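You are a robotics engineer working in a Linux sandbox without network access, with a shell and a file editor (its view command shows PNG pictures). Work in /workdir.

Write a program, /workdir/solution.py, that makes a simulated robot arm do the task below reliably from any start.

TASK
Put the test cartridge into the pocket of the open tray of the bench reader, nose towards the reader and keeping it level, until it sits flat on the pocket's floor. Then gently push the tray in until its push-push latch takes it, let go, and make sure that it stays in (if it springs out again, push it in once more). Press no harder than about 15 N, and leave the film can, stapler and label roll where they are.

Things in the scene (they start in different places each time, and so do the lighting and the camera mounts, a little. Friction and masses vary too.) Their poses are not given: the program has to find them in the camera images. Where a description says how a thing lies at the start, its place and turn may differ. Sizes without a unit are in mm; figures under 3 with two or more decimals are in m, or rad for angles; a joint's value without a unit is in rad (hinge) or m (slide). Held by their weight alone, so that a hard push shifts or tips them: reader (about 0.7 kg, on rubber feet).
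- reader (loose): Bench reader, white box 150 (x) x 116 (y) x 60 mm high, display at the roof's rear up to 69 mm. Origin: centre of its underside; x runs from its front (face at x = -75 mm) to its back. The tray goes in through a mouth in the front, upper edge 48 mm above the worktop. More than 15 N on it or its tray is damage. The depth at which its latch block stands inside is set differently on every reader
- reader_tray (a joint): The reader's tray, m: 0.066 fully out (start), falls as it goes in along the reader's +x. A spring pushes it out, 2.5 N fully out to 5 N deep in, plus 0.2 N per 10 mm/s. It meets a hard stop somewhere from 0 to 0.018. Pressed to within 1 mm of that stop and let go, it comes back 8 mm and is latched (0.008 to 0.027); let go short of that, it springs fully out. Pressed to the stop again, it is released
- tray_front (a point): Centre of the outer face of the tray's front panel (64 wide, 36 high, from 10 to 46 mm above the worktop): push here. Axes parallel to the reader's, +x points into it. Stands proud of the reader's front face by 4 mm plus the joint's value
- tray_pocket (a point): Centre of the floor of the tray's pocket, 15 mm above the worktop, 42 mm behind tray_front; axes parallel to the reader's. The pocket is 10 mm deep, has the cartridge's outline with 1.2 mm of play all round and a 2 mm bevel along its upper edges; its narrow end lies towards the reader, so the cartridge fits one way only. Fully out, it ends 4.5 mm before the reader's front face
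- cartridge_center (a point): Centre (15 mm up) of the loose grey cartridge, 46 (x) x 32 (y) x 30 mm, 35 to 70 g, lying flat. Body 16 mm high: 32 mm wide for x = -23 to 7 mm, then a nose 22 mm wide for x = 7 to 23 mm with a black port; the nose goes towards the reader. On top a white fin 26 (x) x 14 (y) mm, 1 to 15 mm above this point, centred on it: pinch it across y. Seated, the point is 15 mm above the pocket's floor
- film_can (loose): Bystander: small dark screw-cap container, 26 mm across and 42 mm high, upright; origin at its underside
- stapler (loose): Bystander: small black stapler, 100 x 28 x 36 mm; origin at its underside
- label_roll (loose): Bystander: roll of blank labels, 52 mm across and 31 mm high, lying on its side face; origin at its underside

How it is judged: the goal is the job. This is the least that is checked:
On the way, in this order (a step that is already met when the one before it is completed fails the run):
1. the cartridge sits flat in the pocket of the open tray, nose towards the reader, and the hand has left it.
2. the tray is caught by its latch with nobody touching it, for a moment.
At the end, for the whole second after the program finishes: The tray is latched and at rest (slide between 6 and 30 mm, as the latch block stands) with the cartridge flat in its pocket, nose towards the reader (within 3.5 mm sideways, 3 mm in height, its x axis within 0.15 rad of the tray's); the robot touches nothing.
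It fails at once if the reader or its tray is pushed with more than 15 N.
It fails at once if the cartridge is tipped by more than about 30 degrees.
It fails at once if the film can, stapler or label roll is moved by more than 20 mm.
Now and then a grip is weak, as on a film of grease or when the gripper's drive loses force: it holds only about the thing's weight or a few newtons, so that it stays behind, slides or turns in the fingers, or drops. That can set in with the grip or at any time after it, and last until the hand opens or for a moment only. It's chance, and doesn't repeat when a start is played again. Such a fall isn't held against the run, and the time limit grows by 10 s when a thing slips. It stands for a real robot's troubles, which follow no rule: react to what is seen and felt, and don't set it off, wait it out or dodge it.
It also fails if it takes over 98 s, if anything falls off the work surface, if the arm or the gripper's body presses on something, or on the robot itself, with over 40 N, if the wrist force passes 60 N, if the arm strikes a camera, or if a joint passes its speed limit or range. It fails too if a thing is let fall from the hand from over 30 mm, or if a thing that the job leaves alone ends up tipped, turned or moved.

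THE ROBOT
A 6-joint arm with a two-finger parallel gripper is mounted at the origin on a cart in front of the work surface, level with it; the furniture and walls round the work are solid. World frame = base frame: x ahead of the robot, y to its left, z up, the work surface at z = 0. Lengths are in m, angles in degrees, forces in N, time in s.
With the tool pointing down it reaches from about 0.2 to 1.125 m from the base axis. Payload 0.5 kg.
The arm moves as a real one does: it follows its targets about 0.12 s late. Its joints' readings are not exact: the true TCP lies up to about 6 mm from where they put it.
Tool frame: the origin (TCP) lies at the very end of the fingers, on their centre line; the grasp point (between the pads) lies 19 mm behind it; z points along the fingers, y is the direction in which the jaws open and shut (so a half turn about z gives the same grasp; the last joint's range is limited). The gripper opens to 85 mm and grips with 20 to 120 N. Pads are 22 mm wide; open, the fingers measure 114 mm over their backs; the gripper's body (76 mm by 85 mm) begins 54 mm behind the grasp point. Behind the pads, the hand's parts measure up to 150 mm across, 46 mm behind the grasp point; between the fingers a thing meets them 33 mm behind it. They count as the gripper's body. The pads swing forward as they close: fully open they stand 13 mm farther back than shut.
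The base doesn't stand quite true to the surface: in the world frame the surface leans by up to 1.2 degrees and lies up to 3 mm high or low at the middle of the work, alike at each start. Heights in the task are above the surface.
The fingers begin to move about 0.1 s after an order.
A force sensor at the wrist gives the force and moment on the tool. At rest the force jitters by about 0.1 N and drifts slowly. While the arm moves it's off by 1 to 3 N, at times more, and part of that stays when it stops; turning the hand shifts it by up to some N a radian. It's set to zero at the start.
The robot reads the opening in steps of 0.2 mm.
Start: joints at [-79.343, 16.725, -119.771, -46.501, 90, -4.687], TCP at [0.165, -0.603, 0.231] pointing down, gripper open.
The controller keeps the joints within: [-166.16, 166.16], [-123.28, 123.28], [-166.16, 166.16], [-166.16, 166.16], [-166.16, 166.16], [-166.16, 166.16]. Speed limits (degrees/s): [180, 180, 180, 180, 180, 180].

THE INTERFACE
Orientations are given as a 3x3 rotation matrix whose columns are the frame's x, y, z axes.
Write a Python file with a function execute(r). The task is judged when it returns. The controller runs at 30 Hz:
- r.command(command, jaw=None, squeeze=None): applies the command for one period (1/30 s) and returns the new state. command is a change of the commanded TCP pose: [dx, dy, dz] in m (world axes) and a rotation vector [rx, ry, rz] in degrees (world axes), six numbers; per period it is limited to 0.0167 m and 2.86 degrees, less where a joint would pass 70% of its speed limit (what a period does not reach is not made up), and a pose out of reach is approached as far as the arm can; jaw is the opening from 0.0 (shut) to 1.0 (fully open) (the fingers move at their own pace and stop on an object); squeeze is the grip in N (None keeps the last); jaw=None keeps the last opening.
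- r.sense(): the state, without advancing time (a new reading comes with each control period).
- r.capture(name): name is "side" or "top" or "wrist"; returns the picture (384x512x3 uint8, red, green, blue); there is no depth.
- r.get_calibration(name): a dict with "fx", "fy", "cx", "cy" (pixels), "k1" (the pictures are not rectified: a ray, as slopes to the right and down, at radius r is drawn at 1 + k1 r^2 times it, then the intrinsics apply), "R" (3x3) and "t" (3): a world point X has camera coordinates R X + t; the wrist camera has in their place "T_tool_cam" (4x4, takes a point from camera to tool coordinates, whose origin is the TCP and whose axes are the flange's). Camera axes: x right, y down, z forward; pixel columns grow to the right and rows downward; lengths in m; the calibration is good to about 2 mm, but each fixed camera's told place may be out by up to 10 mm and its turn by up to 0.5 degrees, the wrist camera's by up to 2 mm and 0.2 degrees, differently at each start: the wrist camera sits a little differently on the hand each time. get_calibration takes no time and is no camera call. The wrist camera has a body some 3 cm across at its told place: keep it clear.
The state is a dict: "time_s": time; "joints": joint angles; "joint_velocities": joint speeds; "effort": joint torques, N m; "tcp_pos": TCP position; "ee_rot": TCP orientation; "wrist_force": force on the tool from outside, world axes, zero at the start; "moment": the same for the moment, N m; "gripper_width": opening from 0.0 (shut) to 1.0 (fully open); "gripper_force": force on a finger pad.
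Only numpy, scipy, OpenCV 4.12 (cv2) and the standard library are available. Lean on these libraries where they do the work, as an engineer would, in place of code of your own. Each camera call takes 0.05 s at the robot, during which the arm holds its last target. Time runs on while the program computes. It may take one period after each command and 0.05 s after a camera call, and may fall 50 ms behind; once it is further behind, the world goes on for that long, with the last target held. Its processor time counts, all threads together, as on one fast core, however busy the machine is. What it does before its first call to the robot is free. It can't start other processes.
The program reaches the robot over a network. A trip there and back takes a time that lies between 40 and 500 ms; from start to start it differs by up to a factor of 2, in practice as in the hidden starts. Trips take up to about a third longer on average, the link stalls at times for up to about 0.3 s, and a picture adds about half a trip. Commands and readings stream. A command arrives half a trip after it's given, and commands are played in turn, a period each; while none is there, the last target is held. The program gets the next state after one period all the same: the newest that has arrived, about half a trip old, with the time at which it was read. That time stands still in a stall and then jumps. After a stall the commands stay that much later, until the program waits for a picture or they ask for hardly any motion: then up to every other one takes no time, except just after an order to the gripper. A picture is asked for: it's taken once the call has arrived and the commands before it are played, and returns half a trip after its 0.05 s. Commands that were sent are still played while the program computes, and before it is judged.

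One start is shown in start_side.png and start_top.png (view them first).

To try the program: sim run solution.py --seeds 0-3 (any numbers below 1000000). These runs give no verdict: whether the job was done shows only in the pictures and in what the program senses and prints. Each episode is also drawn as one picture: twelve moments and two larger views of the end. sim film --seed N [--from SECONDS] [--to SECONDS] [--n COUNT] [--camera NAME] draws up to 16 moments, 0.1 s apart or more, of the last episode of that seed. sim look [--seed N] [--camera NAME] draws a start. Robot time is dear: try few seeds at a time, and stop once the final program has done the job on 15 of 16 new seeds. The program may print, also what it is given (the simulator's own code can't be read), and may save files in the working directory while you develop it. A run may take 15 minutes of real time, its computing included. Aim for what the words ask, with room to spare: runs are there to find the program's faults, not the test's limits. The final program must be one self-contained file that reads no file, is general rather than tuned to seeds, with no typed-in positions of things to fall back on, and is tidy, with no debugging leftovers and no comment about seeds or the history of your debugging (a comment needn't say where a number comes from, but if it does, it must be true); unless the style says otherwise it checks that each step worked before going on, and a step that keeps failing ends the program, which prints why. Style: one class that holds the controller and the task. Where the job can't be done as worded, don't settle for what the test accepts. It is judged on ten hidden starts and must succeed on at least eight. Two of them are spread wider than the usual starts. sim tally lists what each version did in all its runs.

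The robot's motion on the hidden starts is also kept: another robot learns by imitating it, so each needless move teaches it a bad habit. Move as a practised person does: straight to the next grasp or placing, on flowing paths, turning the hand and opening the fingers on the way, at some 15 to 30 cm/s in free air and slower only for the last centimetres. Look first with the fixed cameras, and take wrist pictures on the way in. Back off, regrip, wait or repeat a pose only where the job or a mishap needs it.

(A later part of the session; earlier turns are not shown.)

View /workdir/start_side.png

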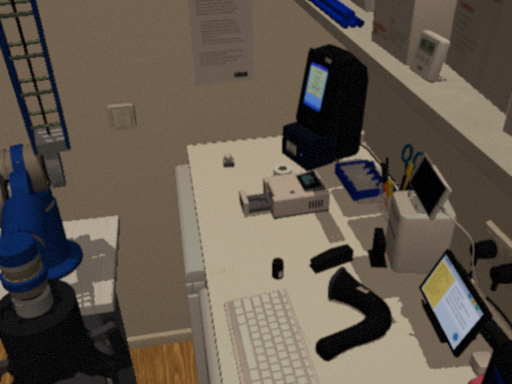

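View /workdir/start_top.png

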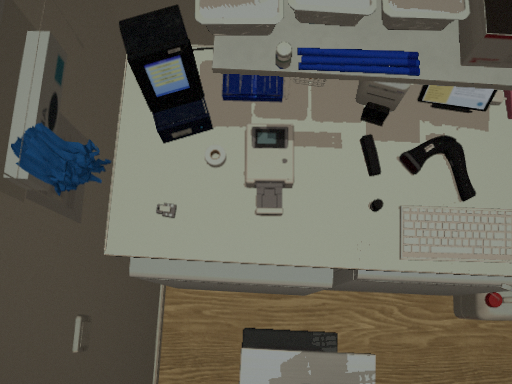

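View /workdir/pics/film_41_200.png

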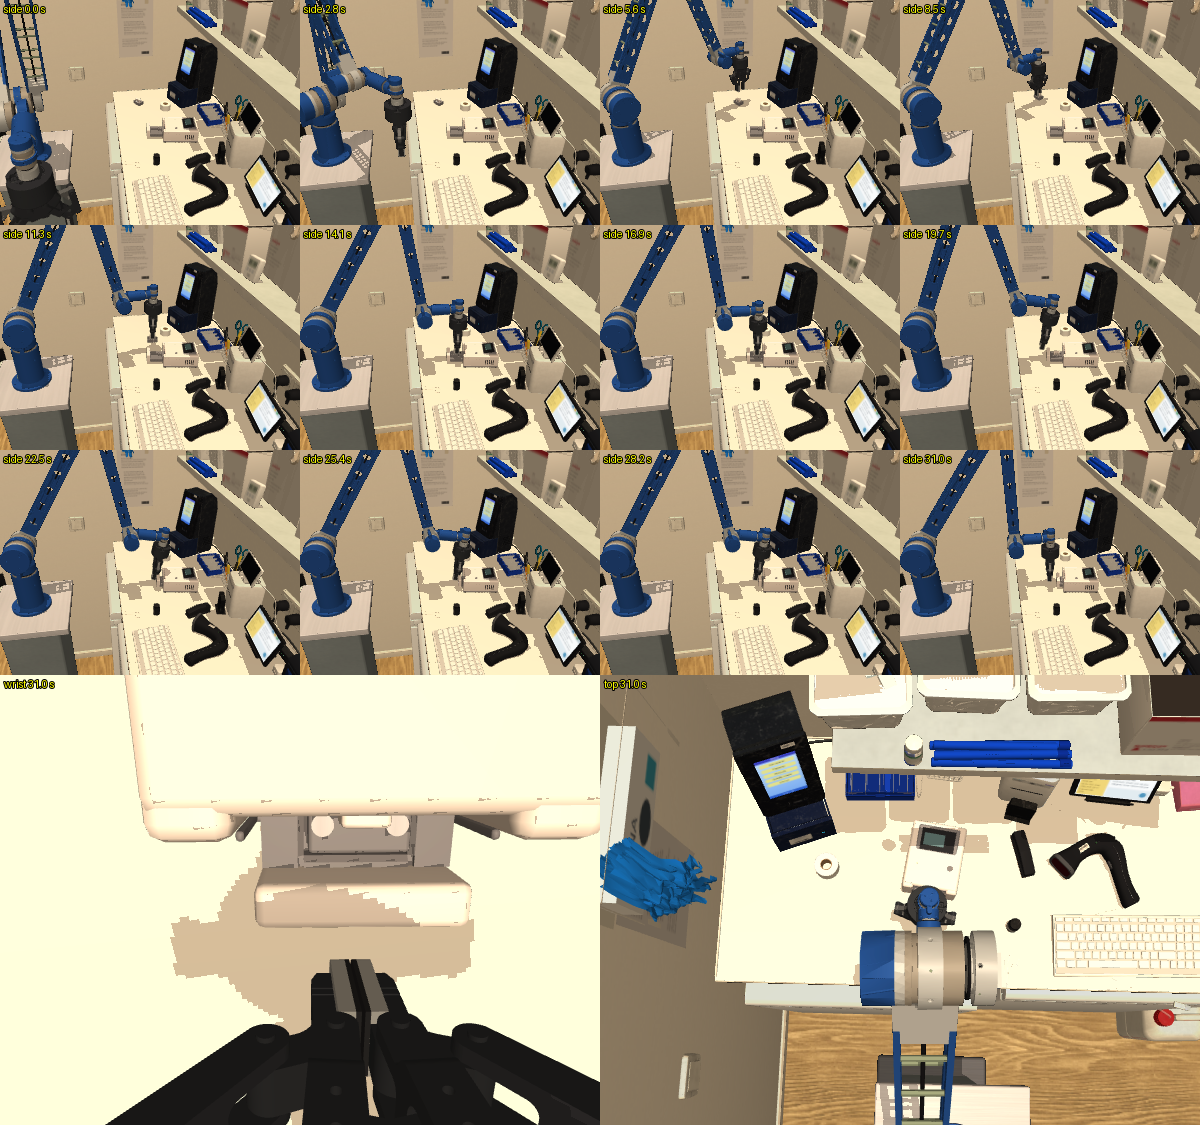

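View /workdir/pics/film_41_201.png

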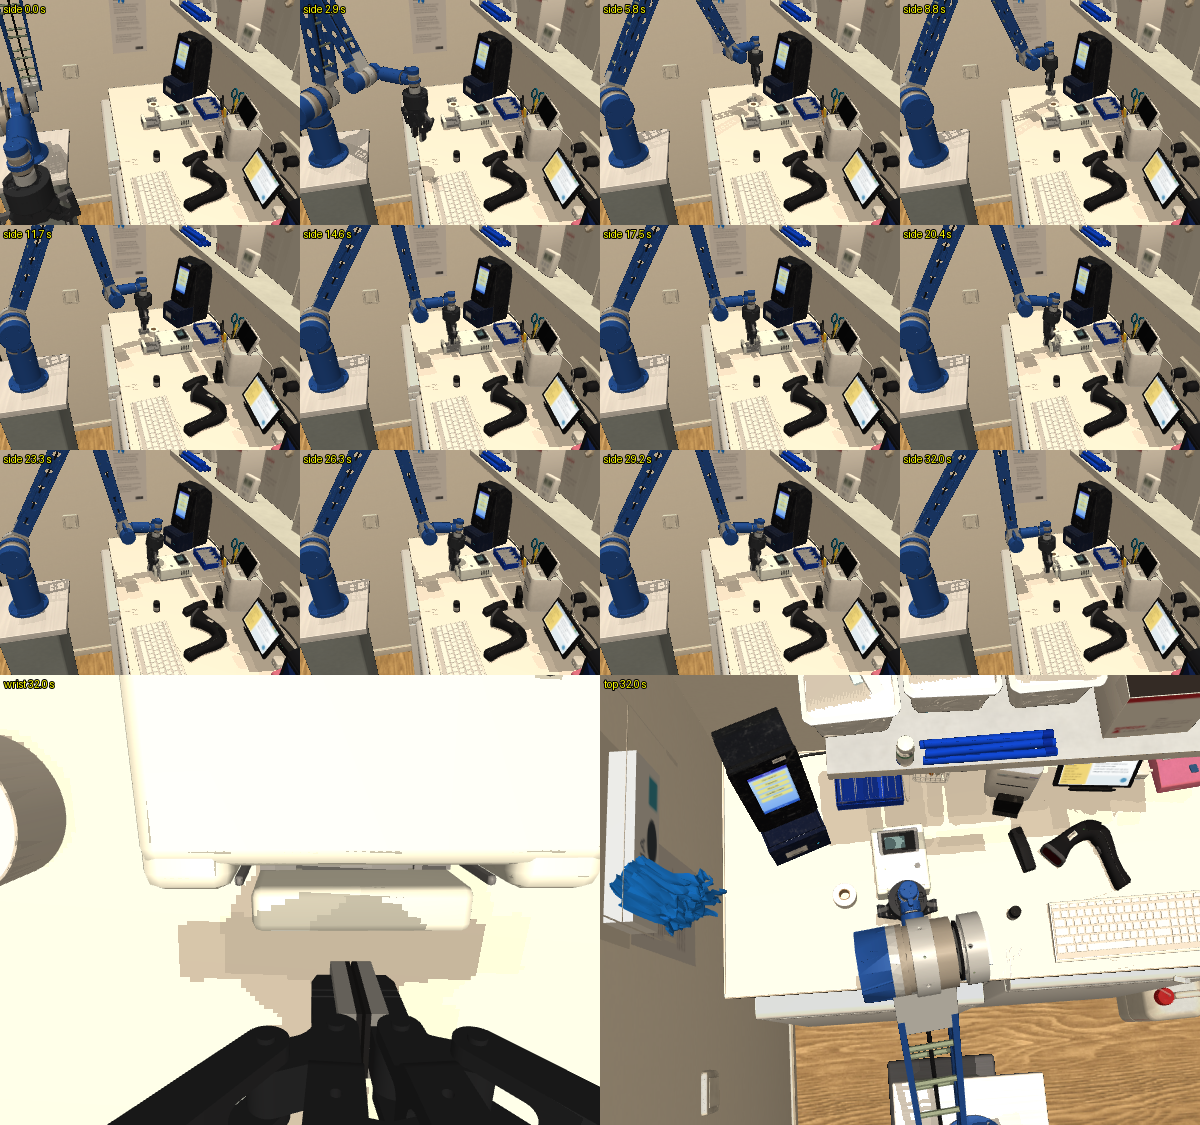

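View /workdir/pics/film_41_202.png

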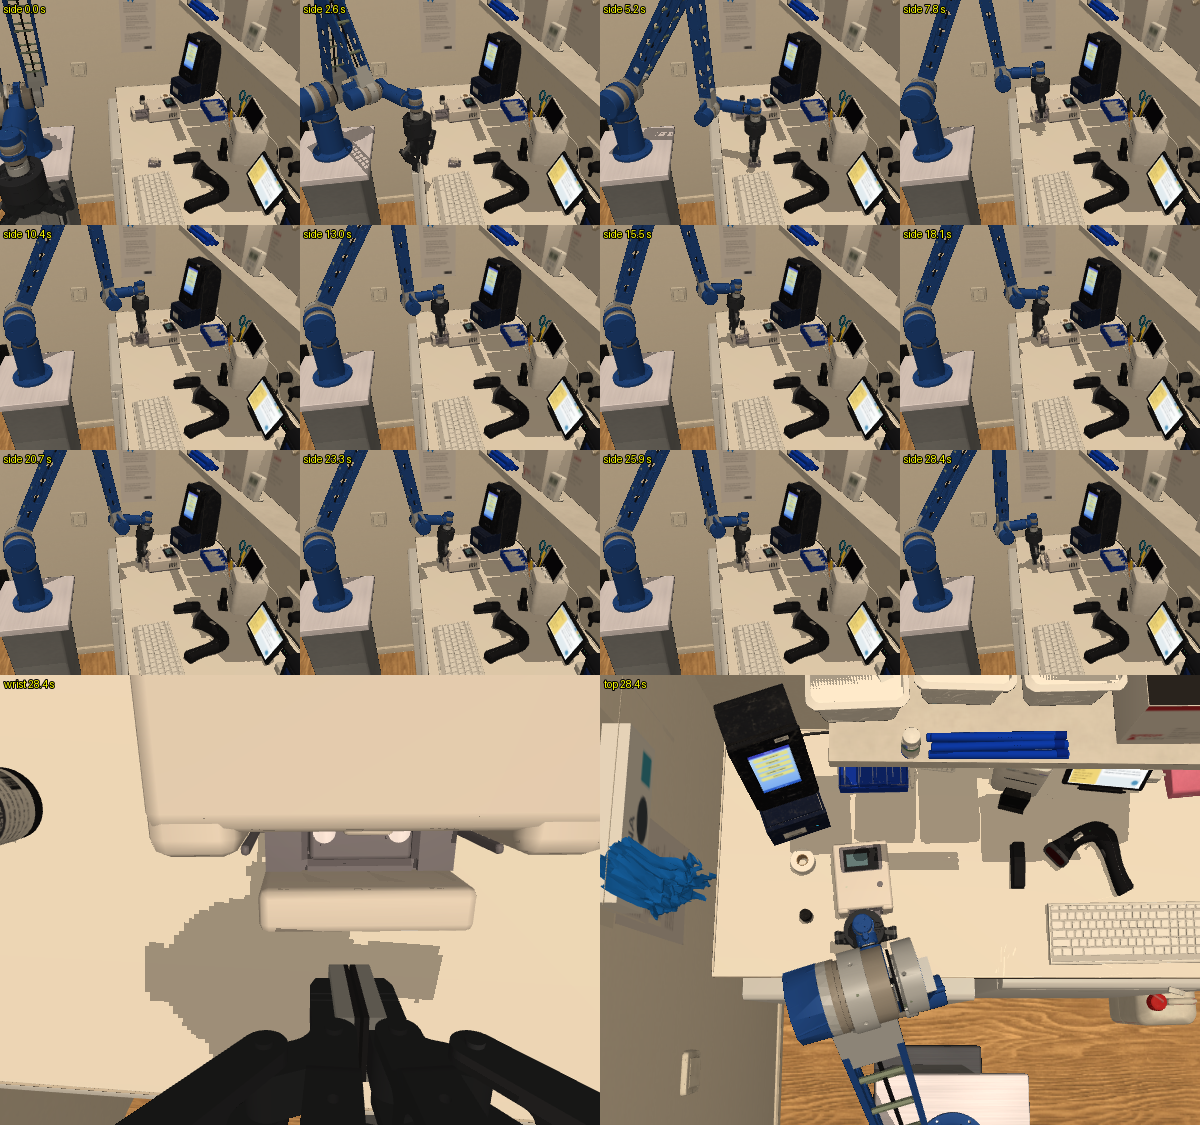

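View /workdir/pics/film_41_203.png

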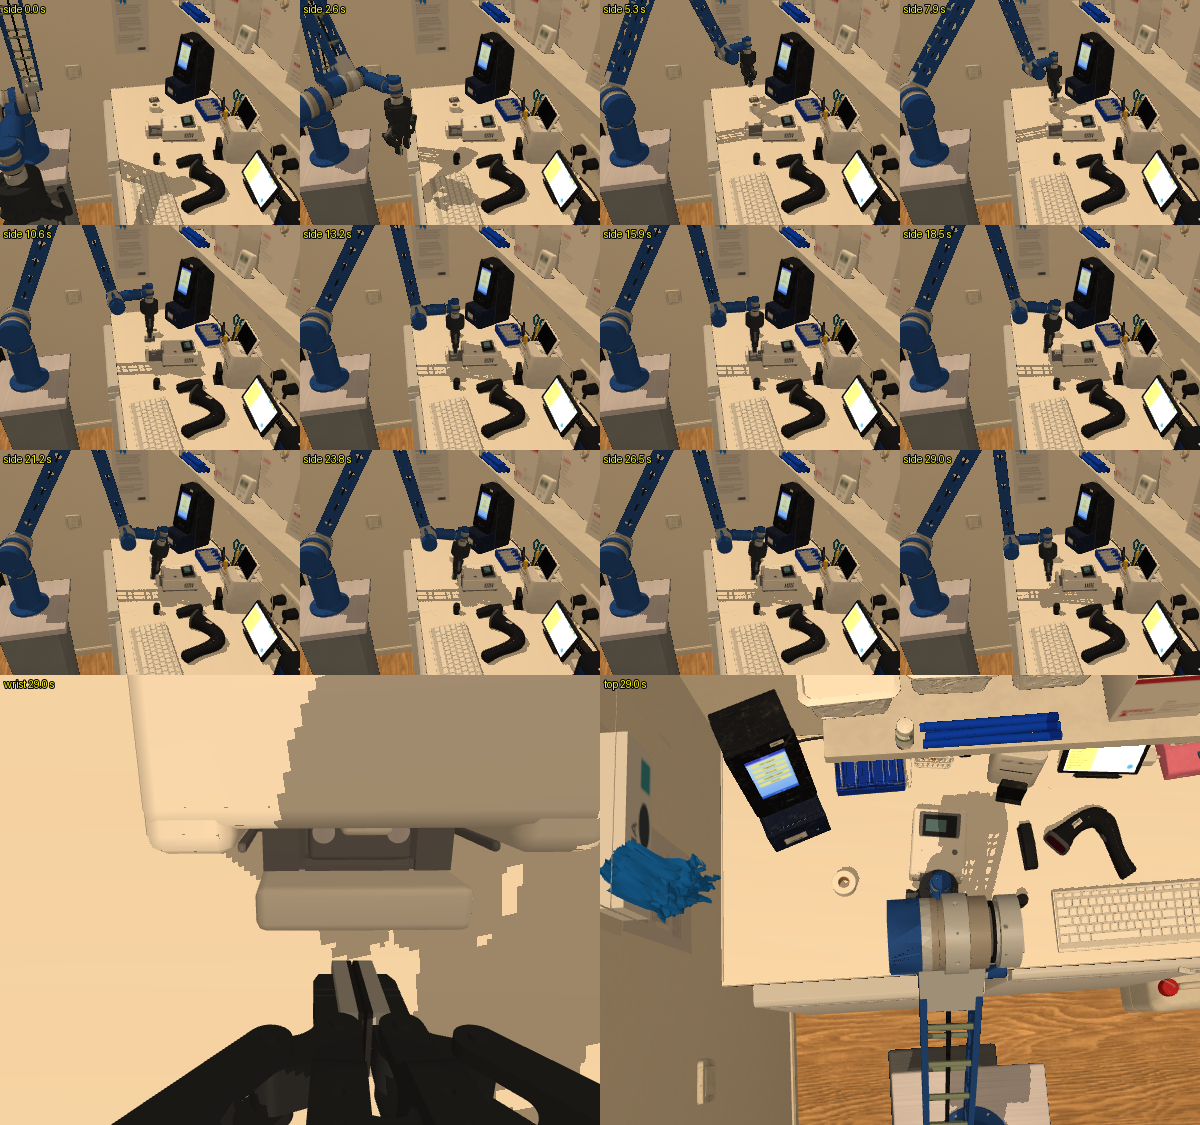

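```bash
cd /workdir; sim run solution.py --seeds 204-207
```

```text
seed 204: ran (27.77 s, 0.68 s of it while the program computed)
  peaks (forces smoothed over 0.04 s; joint_speed as a share of its limit): {'wrist_N': 11.48, 'joint_speed': 0.38}
  printed:
    The cartridge is seated and the tray is latched.
seed 205: ran (32.7 s, 0.68 s of it while the program computed)
  peaks (forces smoothed over 0.04 s; joint_speed as a share of its limit): {'wrist_N': 12.45, 'joint_speed': 0.44}
  printed:
    The cartridge is seated and the tray is latched.
seed 206: ran (33.44 s, 0.67 s of it while the program computed)
  peaks (forces smoothed over 0.04 s; joint_speed as a share of its limit): {'wrist_N': 10.8, 'joint_speed': 0.38}
  printed:
    The cartridge is seated and the tray is latched.
seed 207: ran (28.96 s, 0.66 s of it while the program computed)
  peaks (forces smoothed over 0.04 s; joint_speed as a share of its limit): {'wrist_N': 12.58, 'joint_speed': 0.46}
  printed:
    The cartridge is seated and the tray is latched.
seed 204 drawn, picture: /workdir/pics/film_45_204.png
seed 205 drawn, picture: /workdir/pics/film_45_205.png
seed 206 drawn, picture: /workdir/pics/film_45_206.png
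seed 207 drawn, picture: /workdir/pics/film_45_207.png
4 run
```

```bash
cd /workdir; cat > dev/ends.py <<'E'
import sys,cv2,numpy as np,glob
rows=[]
for s in sys.argv[1:]:
    f=sorted(glob.glob(f'/workdir/pics/film_*_{s}.png'))[-1]
    im=cv2.imread(f)
    a=cv2.resize(im[0:225,0:300],(450,338)); b=cv2.resize(im[450:675,900:1200],(450,338)); c=cv2.resize(im[675:,0:600],(450,338)); d=cv2.resize(im[675:,600:],(450,338))
    r=np.hstack([a,b,c,d]); cv2.putText(r,s,(10,320),0,1,(0,0,255),2); rows.append(r)
cv2.imwrite('/workdir/dev/ends.png',np.vstack(rows))
E
python dev/ends.py 204 205 206 207
```

View /workdir/dev/ends.png

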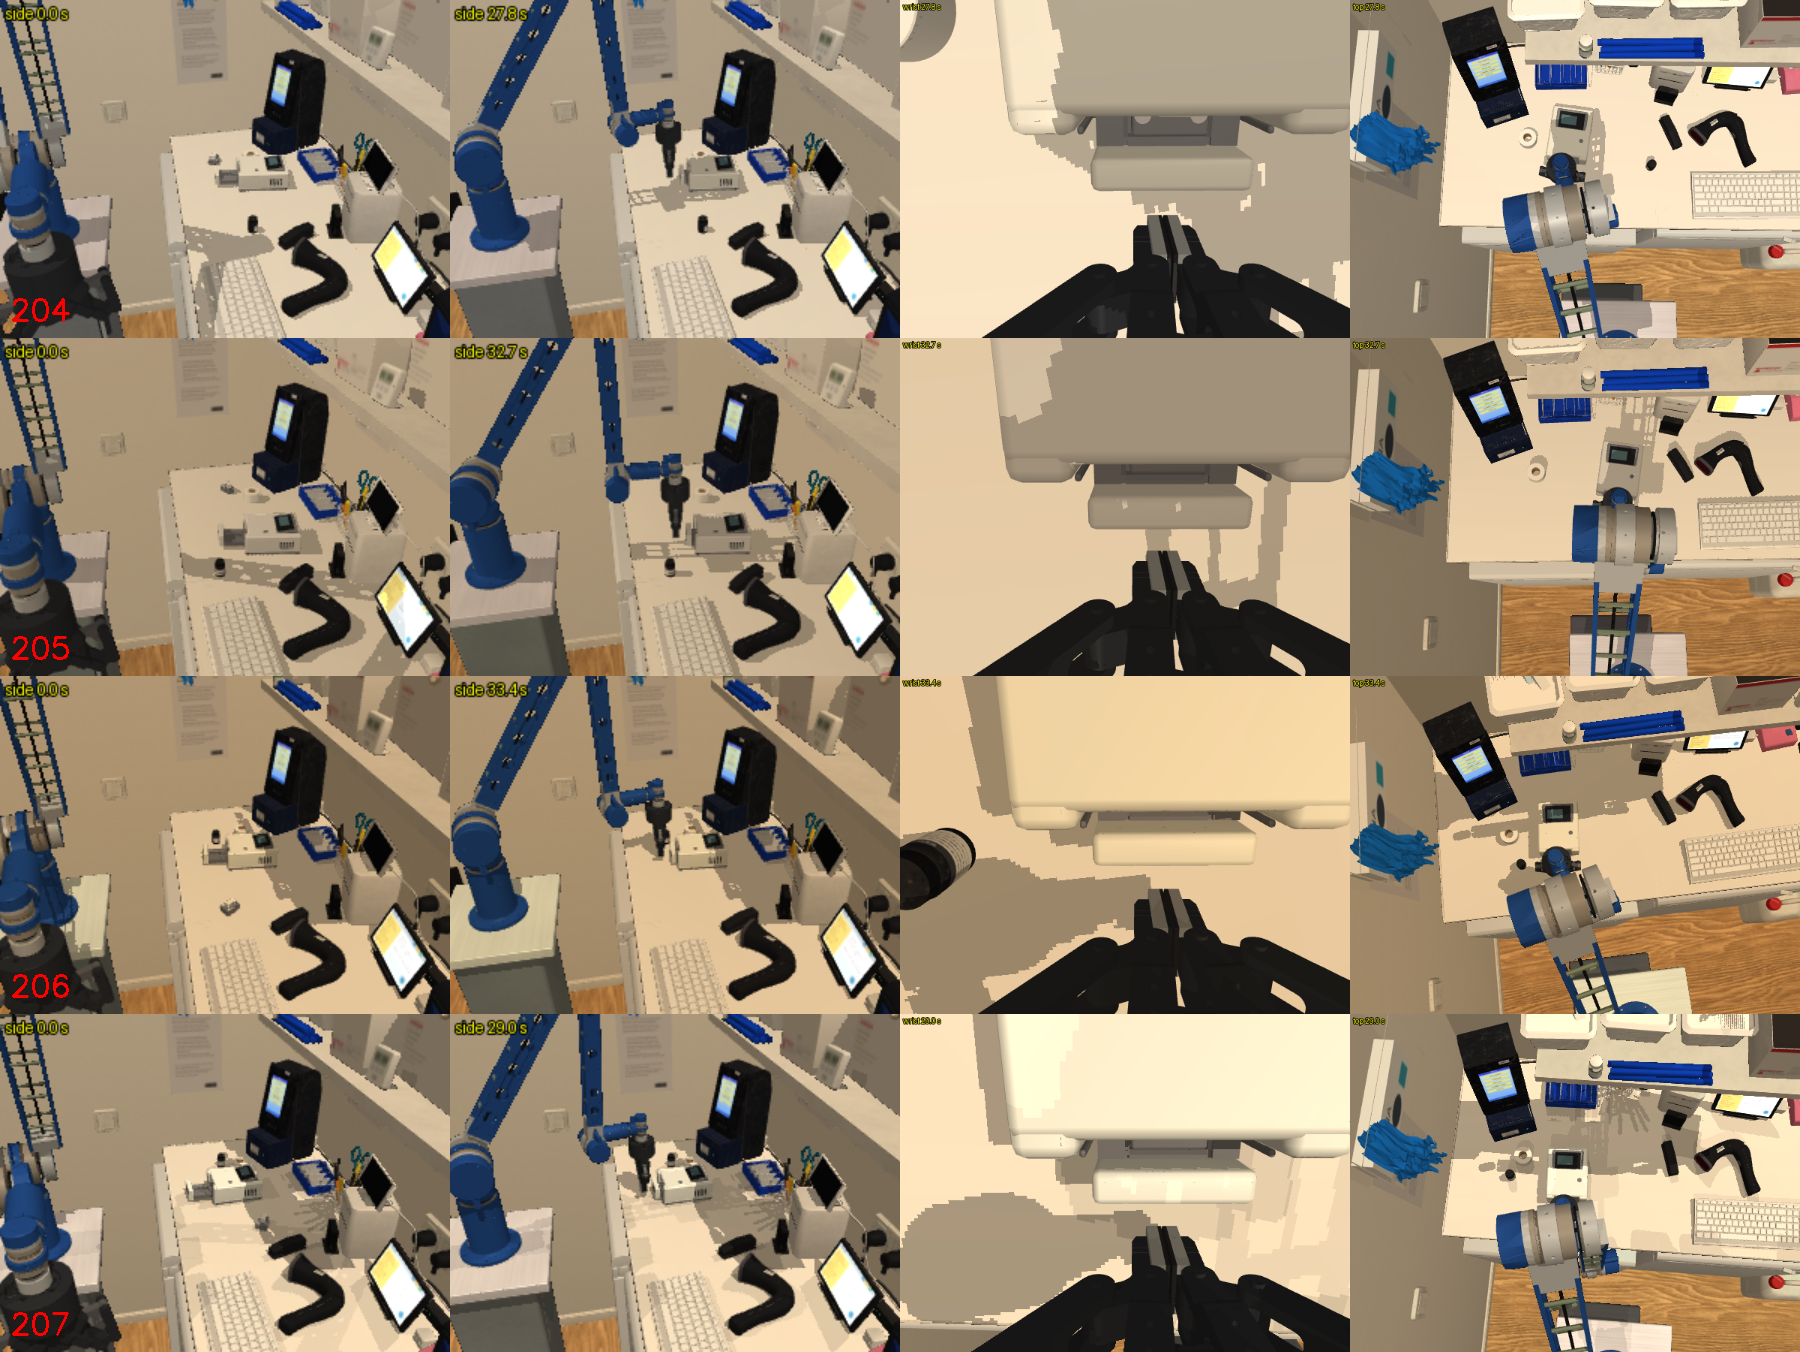

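```bash
cd /workdir; sim run solution.py --seeds 208-211; python dev/ends.py 208 209 210 211
```

View /workdir/dev/ends.png

```text
seed 208: ran (27.7 s, 0.69 s of it while the program computed)
  peaks (forces smoothed over 0.04 s; joint_speed as a share of its limit): {'wrist_N': 12.28, 'joint_speed': 0.39}
  printed:
    The cartridge is seated and the tray is latched.
seed 209: ran (29.18 s, 0.68 s of it while the program computed)
  peaks (forces smoothed over 0.04 s; joint_speed as a share of its limit): {'wrist_N': 12.57, 'joint_speed': 0.46}
  printed:
    The cartridge is seated and the tray is latched.
seed 210: ran (31.18 s, 0.65 s of it while the program computed)
  peaks (forces smoothed over 0.04 s; joint_speed as a share of its limit): {'wrist_N': 11.32, 'joint_speed': 0.37}
  printed:
    The cartridge is seated and the tray is latched.
seed 211: ran (30.93 s, 0.68 s of it while the program computed)
  peaks (forces smoothed over 0.04 s; joint_speed as a share of its limit): {'wrist_N': 11.52, 'joint_speed': 0.38}
  printed:
    The cartridge is seated and the tray is latched.
seed 208 drawn, picture: /workdir/pics/film_49_208.png
seed 209 drawn, picture: /workdir/pics/film_49_209.png
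seed 210 drawn, picture: /workdir/pics/film_49_210.png
seed 211 drawn, picture: /workdir/pics/film_49_211.png
4 run
```

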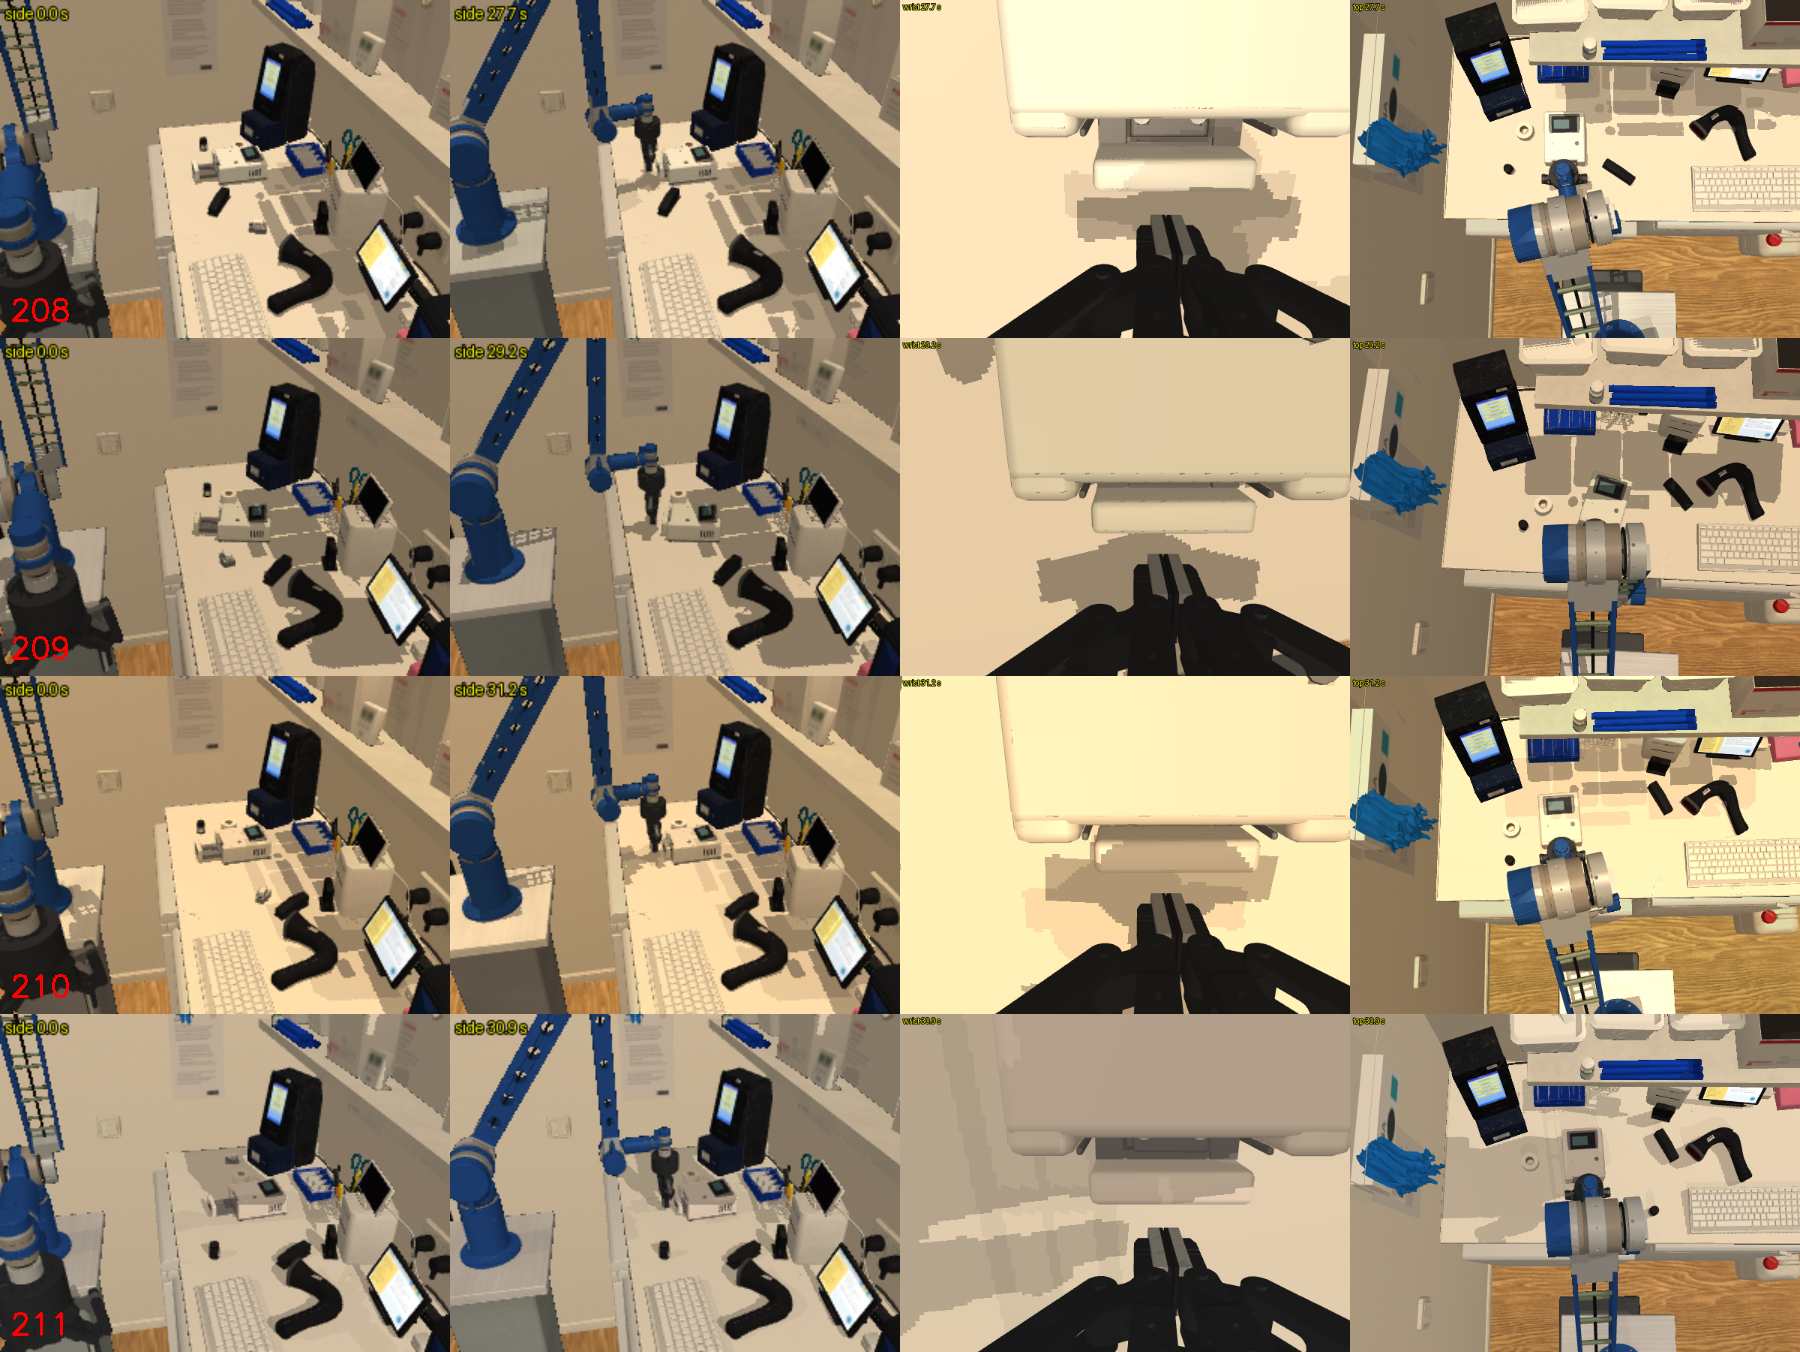

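```bash
cd /workdir; sim run solution.py --seeds 212-215; python dev/ends.py 212 213 214 215; sim tally
```

View /workdir/dev/ends.png

```text
seed 212: ran (32.31 s, 0.66 s of it while the program computed)
  peaks (forces smoothed over 0.04 s; joint_speed as a share of its limit): {'wrist_N': 11.59, 'joint_speed': 0.46}
  printed:
    The cartridge is seated and the tray is latched.
seed 213: ran (43.79 s, 0.79 s of it while the program computed)
  peaks (forces smoothed over 0.04 s; joint_speed as a share of its limit): {'wrist_N': 12.77, 'joint_speed': 0.45}
  printed:
    The cartridge is neither in the hand nor seen in the pocket; looking for it.
    The cartridge is seated and the tray is latched.
seed 214: ran (25.44 s, 0.65 s of it while the program computed)
  peaks (forces smoothed over 0.04 s; joint_speed as a share of its limit): {'wrist_N': 12.02, 'joint_speed': 0.4}
  printed:
    The cartridge is seated and the tray is latched.
seed 215: ran (29.32 s, 0.69 s of it while the program computed)
  peaks (forces smoothed over 0.04 s; joint_speed as a share of its limit): {'wrist_N': 10.55, 'joint_speed': 0.53}
  printed:
    The cartridge is seated and the tray is latched.
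seed 212 drawn, picture: /workdir/pics/film_53_212.png
seed 213 drawn, picture: /workdir/pics/film_53_213.png
seed 214 drawn, picture: /workdir/pics/film_53_214.png
seed 215 drawn, picture: /workdir/pics/film_53_215.png
4 run
versions 1-4: 16 runs
version 5, dev/run.py: 4 runs, on seeds 0-3; peak wrist force 13 N, highest fall 0 mm, largest shift of a thing to be left alone 0 mm
version 6, dev/run.py: 4 runs, on seeds 1,4,103,129; peak wrist force 12 N, highest fall 0 mm, largest shift of a thing to be left alone 0 mm
version 7, dev/inj_carry.py: 1 runs, on seeds 5; peak wrist force 10 N, highest fall 33 mm, largest shift of a thing to be left alone 0 mm
version 8, dev/inj_pocket.py: 1 runs, on seeds 6; peak wrist force 11 N, highest fall 3 mm, largest shift of a thing to be left alone 0 mm
version 9, dev/inj_spring.py: 1 runs, on seeds 7; peak wrist force 7 N, highest fall 0 mm, largest shift of a thing to be left alone 0 mm
version 10, dev/inj_rim.py: 1 runs, on seeds 8; peak wrist force 20 N, highest fall 0 mm, largest shift of a thing to be left alone 0 mm
version 11, dev/inj_edge.py: 1 runs, on seeds 9; peak wrist force 4 N, highest fall 23 mm, largest shift of a thing to be left alone 0 mm
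version 12, dev/run.py: 4 runs, on seeds 1,6,8-9; peak wrist force 14 N, highest fall 0 mm, largest shift of a thing to be left alone 0 mm
version 13, dev/inj_spring.py: 1 runs, on seeds 7; peak wrist force 11 N, highest fall 0 mm, largest shift of a thing to be left alone 0 mm
version 14, dev/inj_rim.py: 1 runs, on seeds 10; peak wrist force 12 N, highest fall 0 mm, largest shift of a thing to be left alone 0 mm
version 15, dev/inj_edge.py: 2 runs, on seeds 11-12; peak wrist force 13 N, highest fall 11 mm, largest shift of a thing to be left alone 0 mm
version 16, solution.py as it stands: 16 runs, on seeds 200-215; peak wrist force 13 N, highest fall 0 mm, largest shift of a thing to be left alone 0 mm
```

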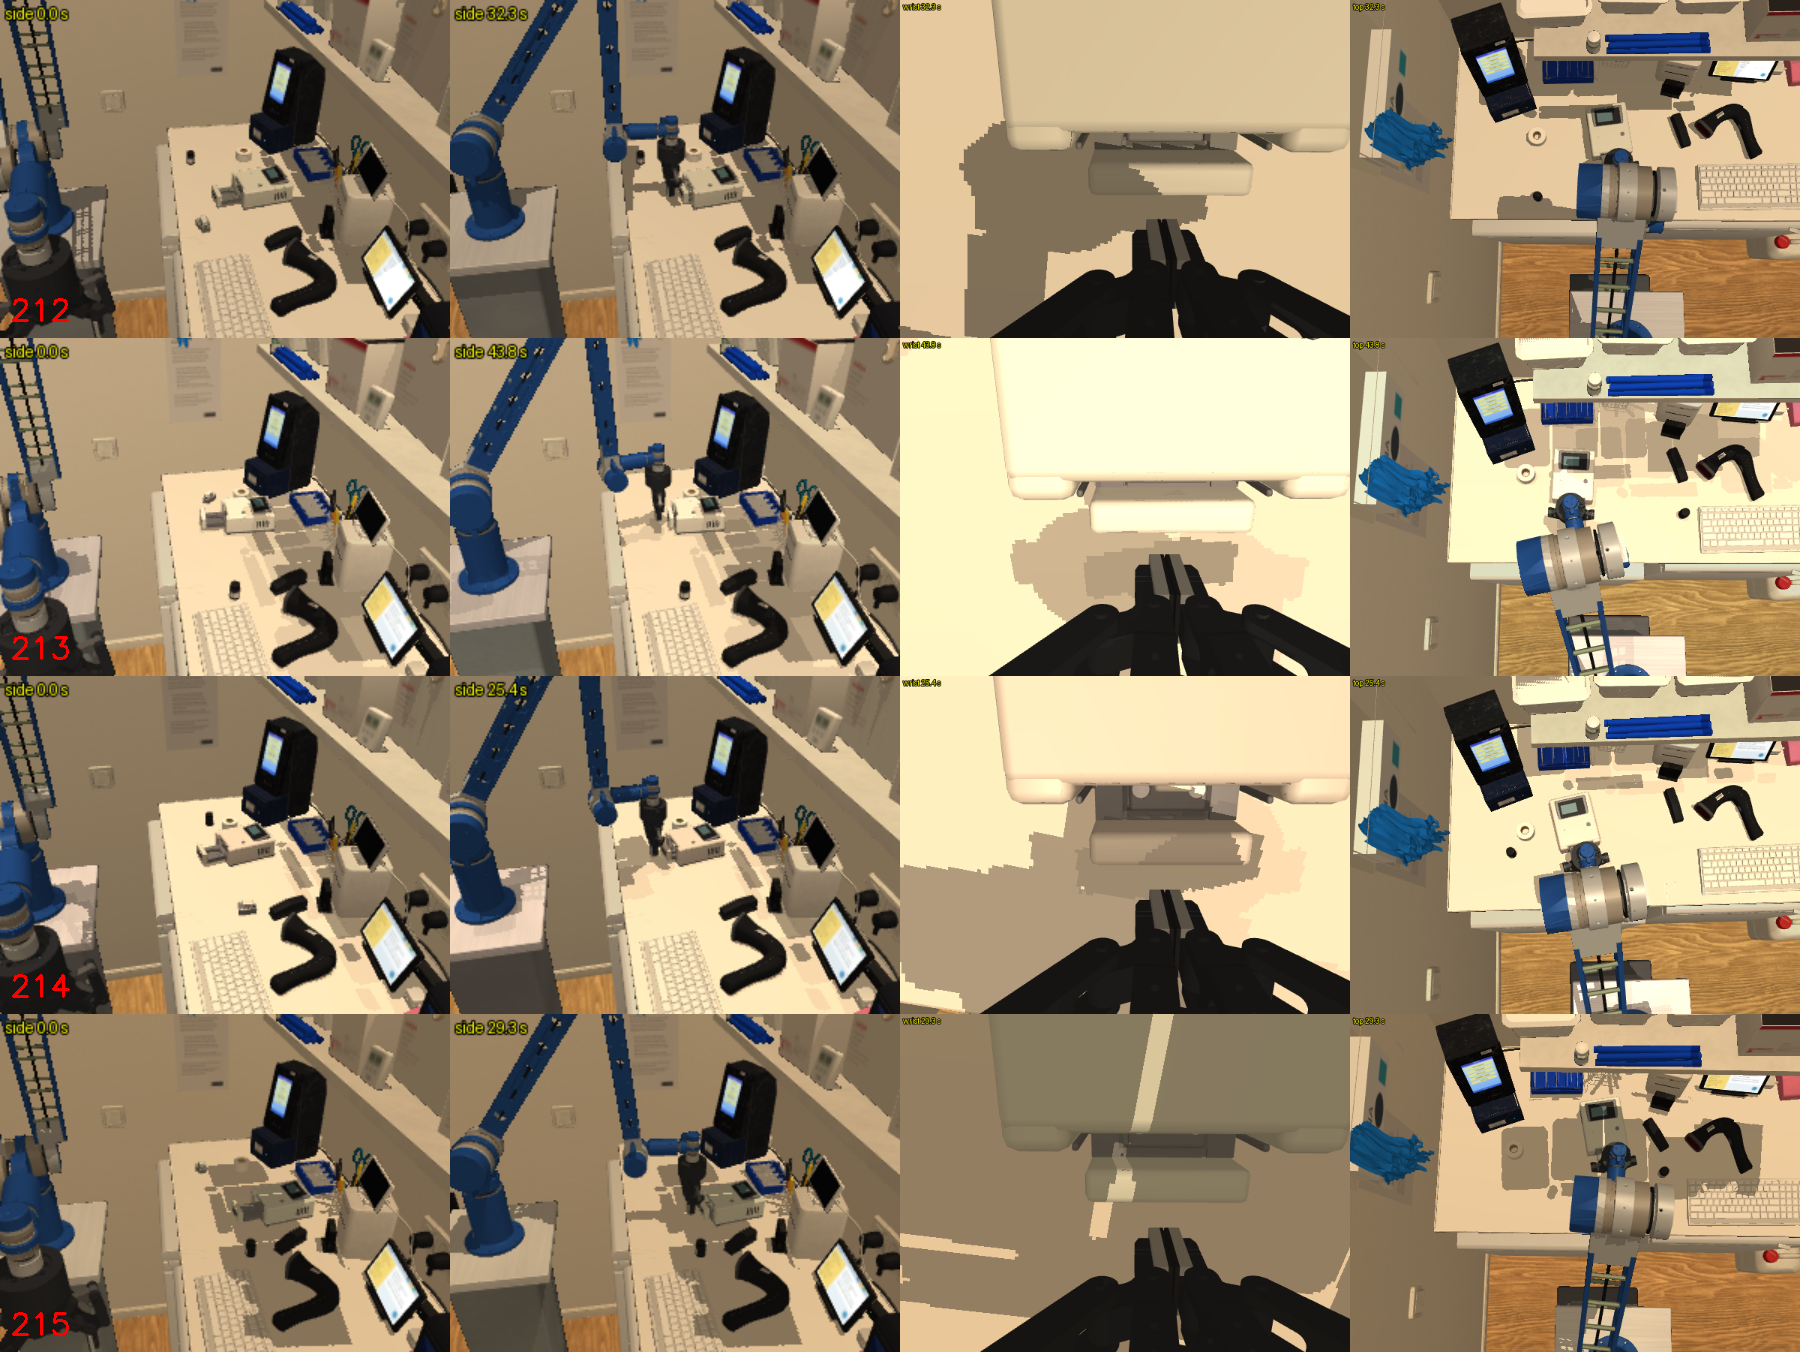

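```bash
cd /workdir; sim film --seed 213 --from 6 --to 30 --n 16 --camera wrist
```

```text
picture: /workdir/pics/part_2_213.png
```

View /workdir/pics/part_2_213.png

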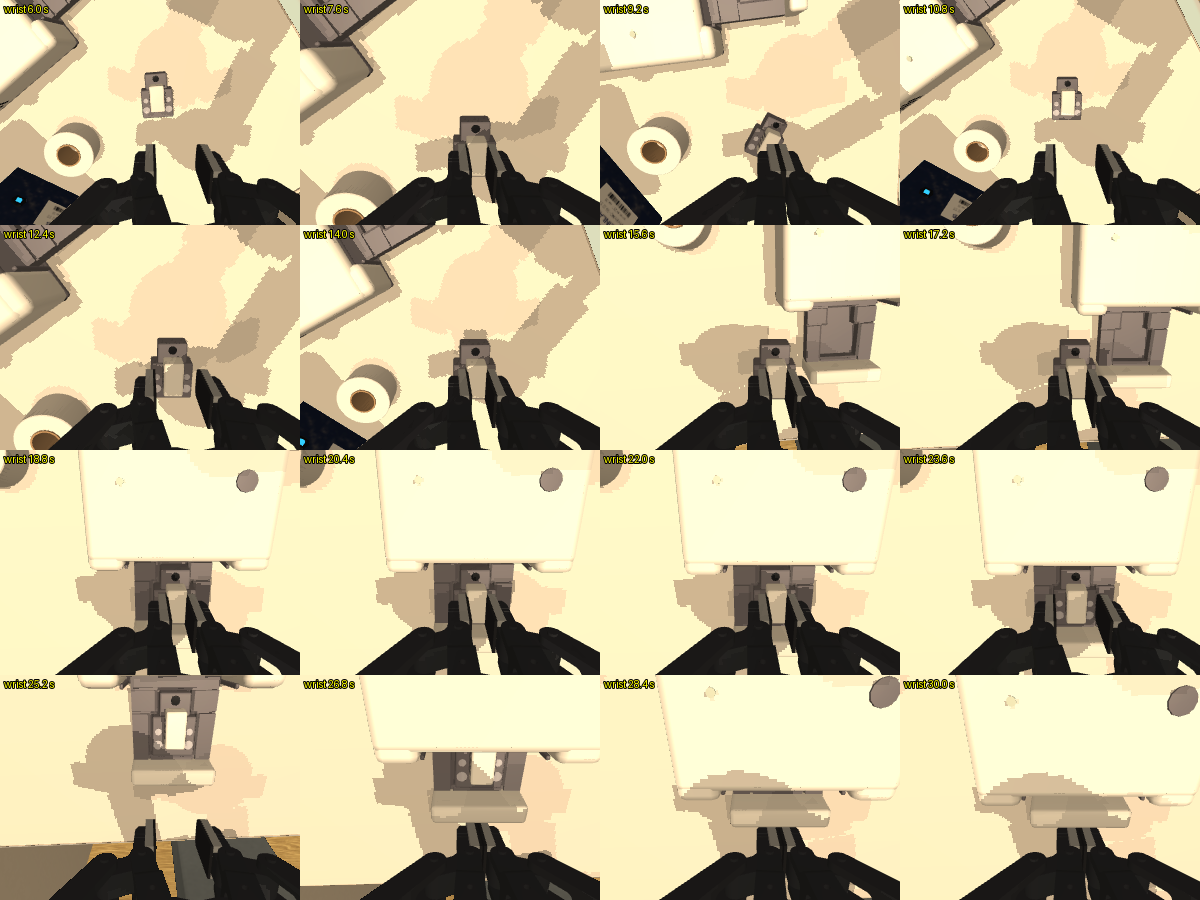

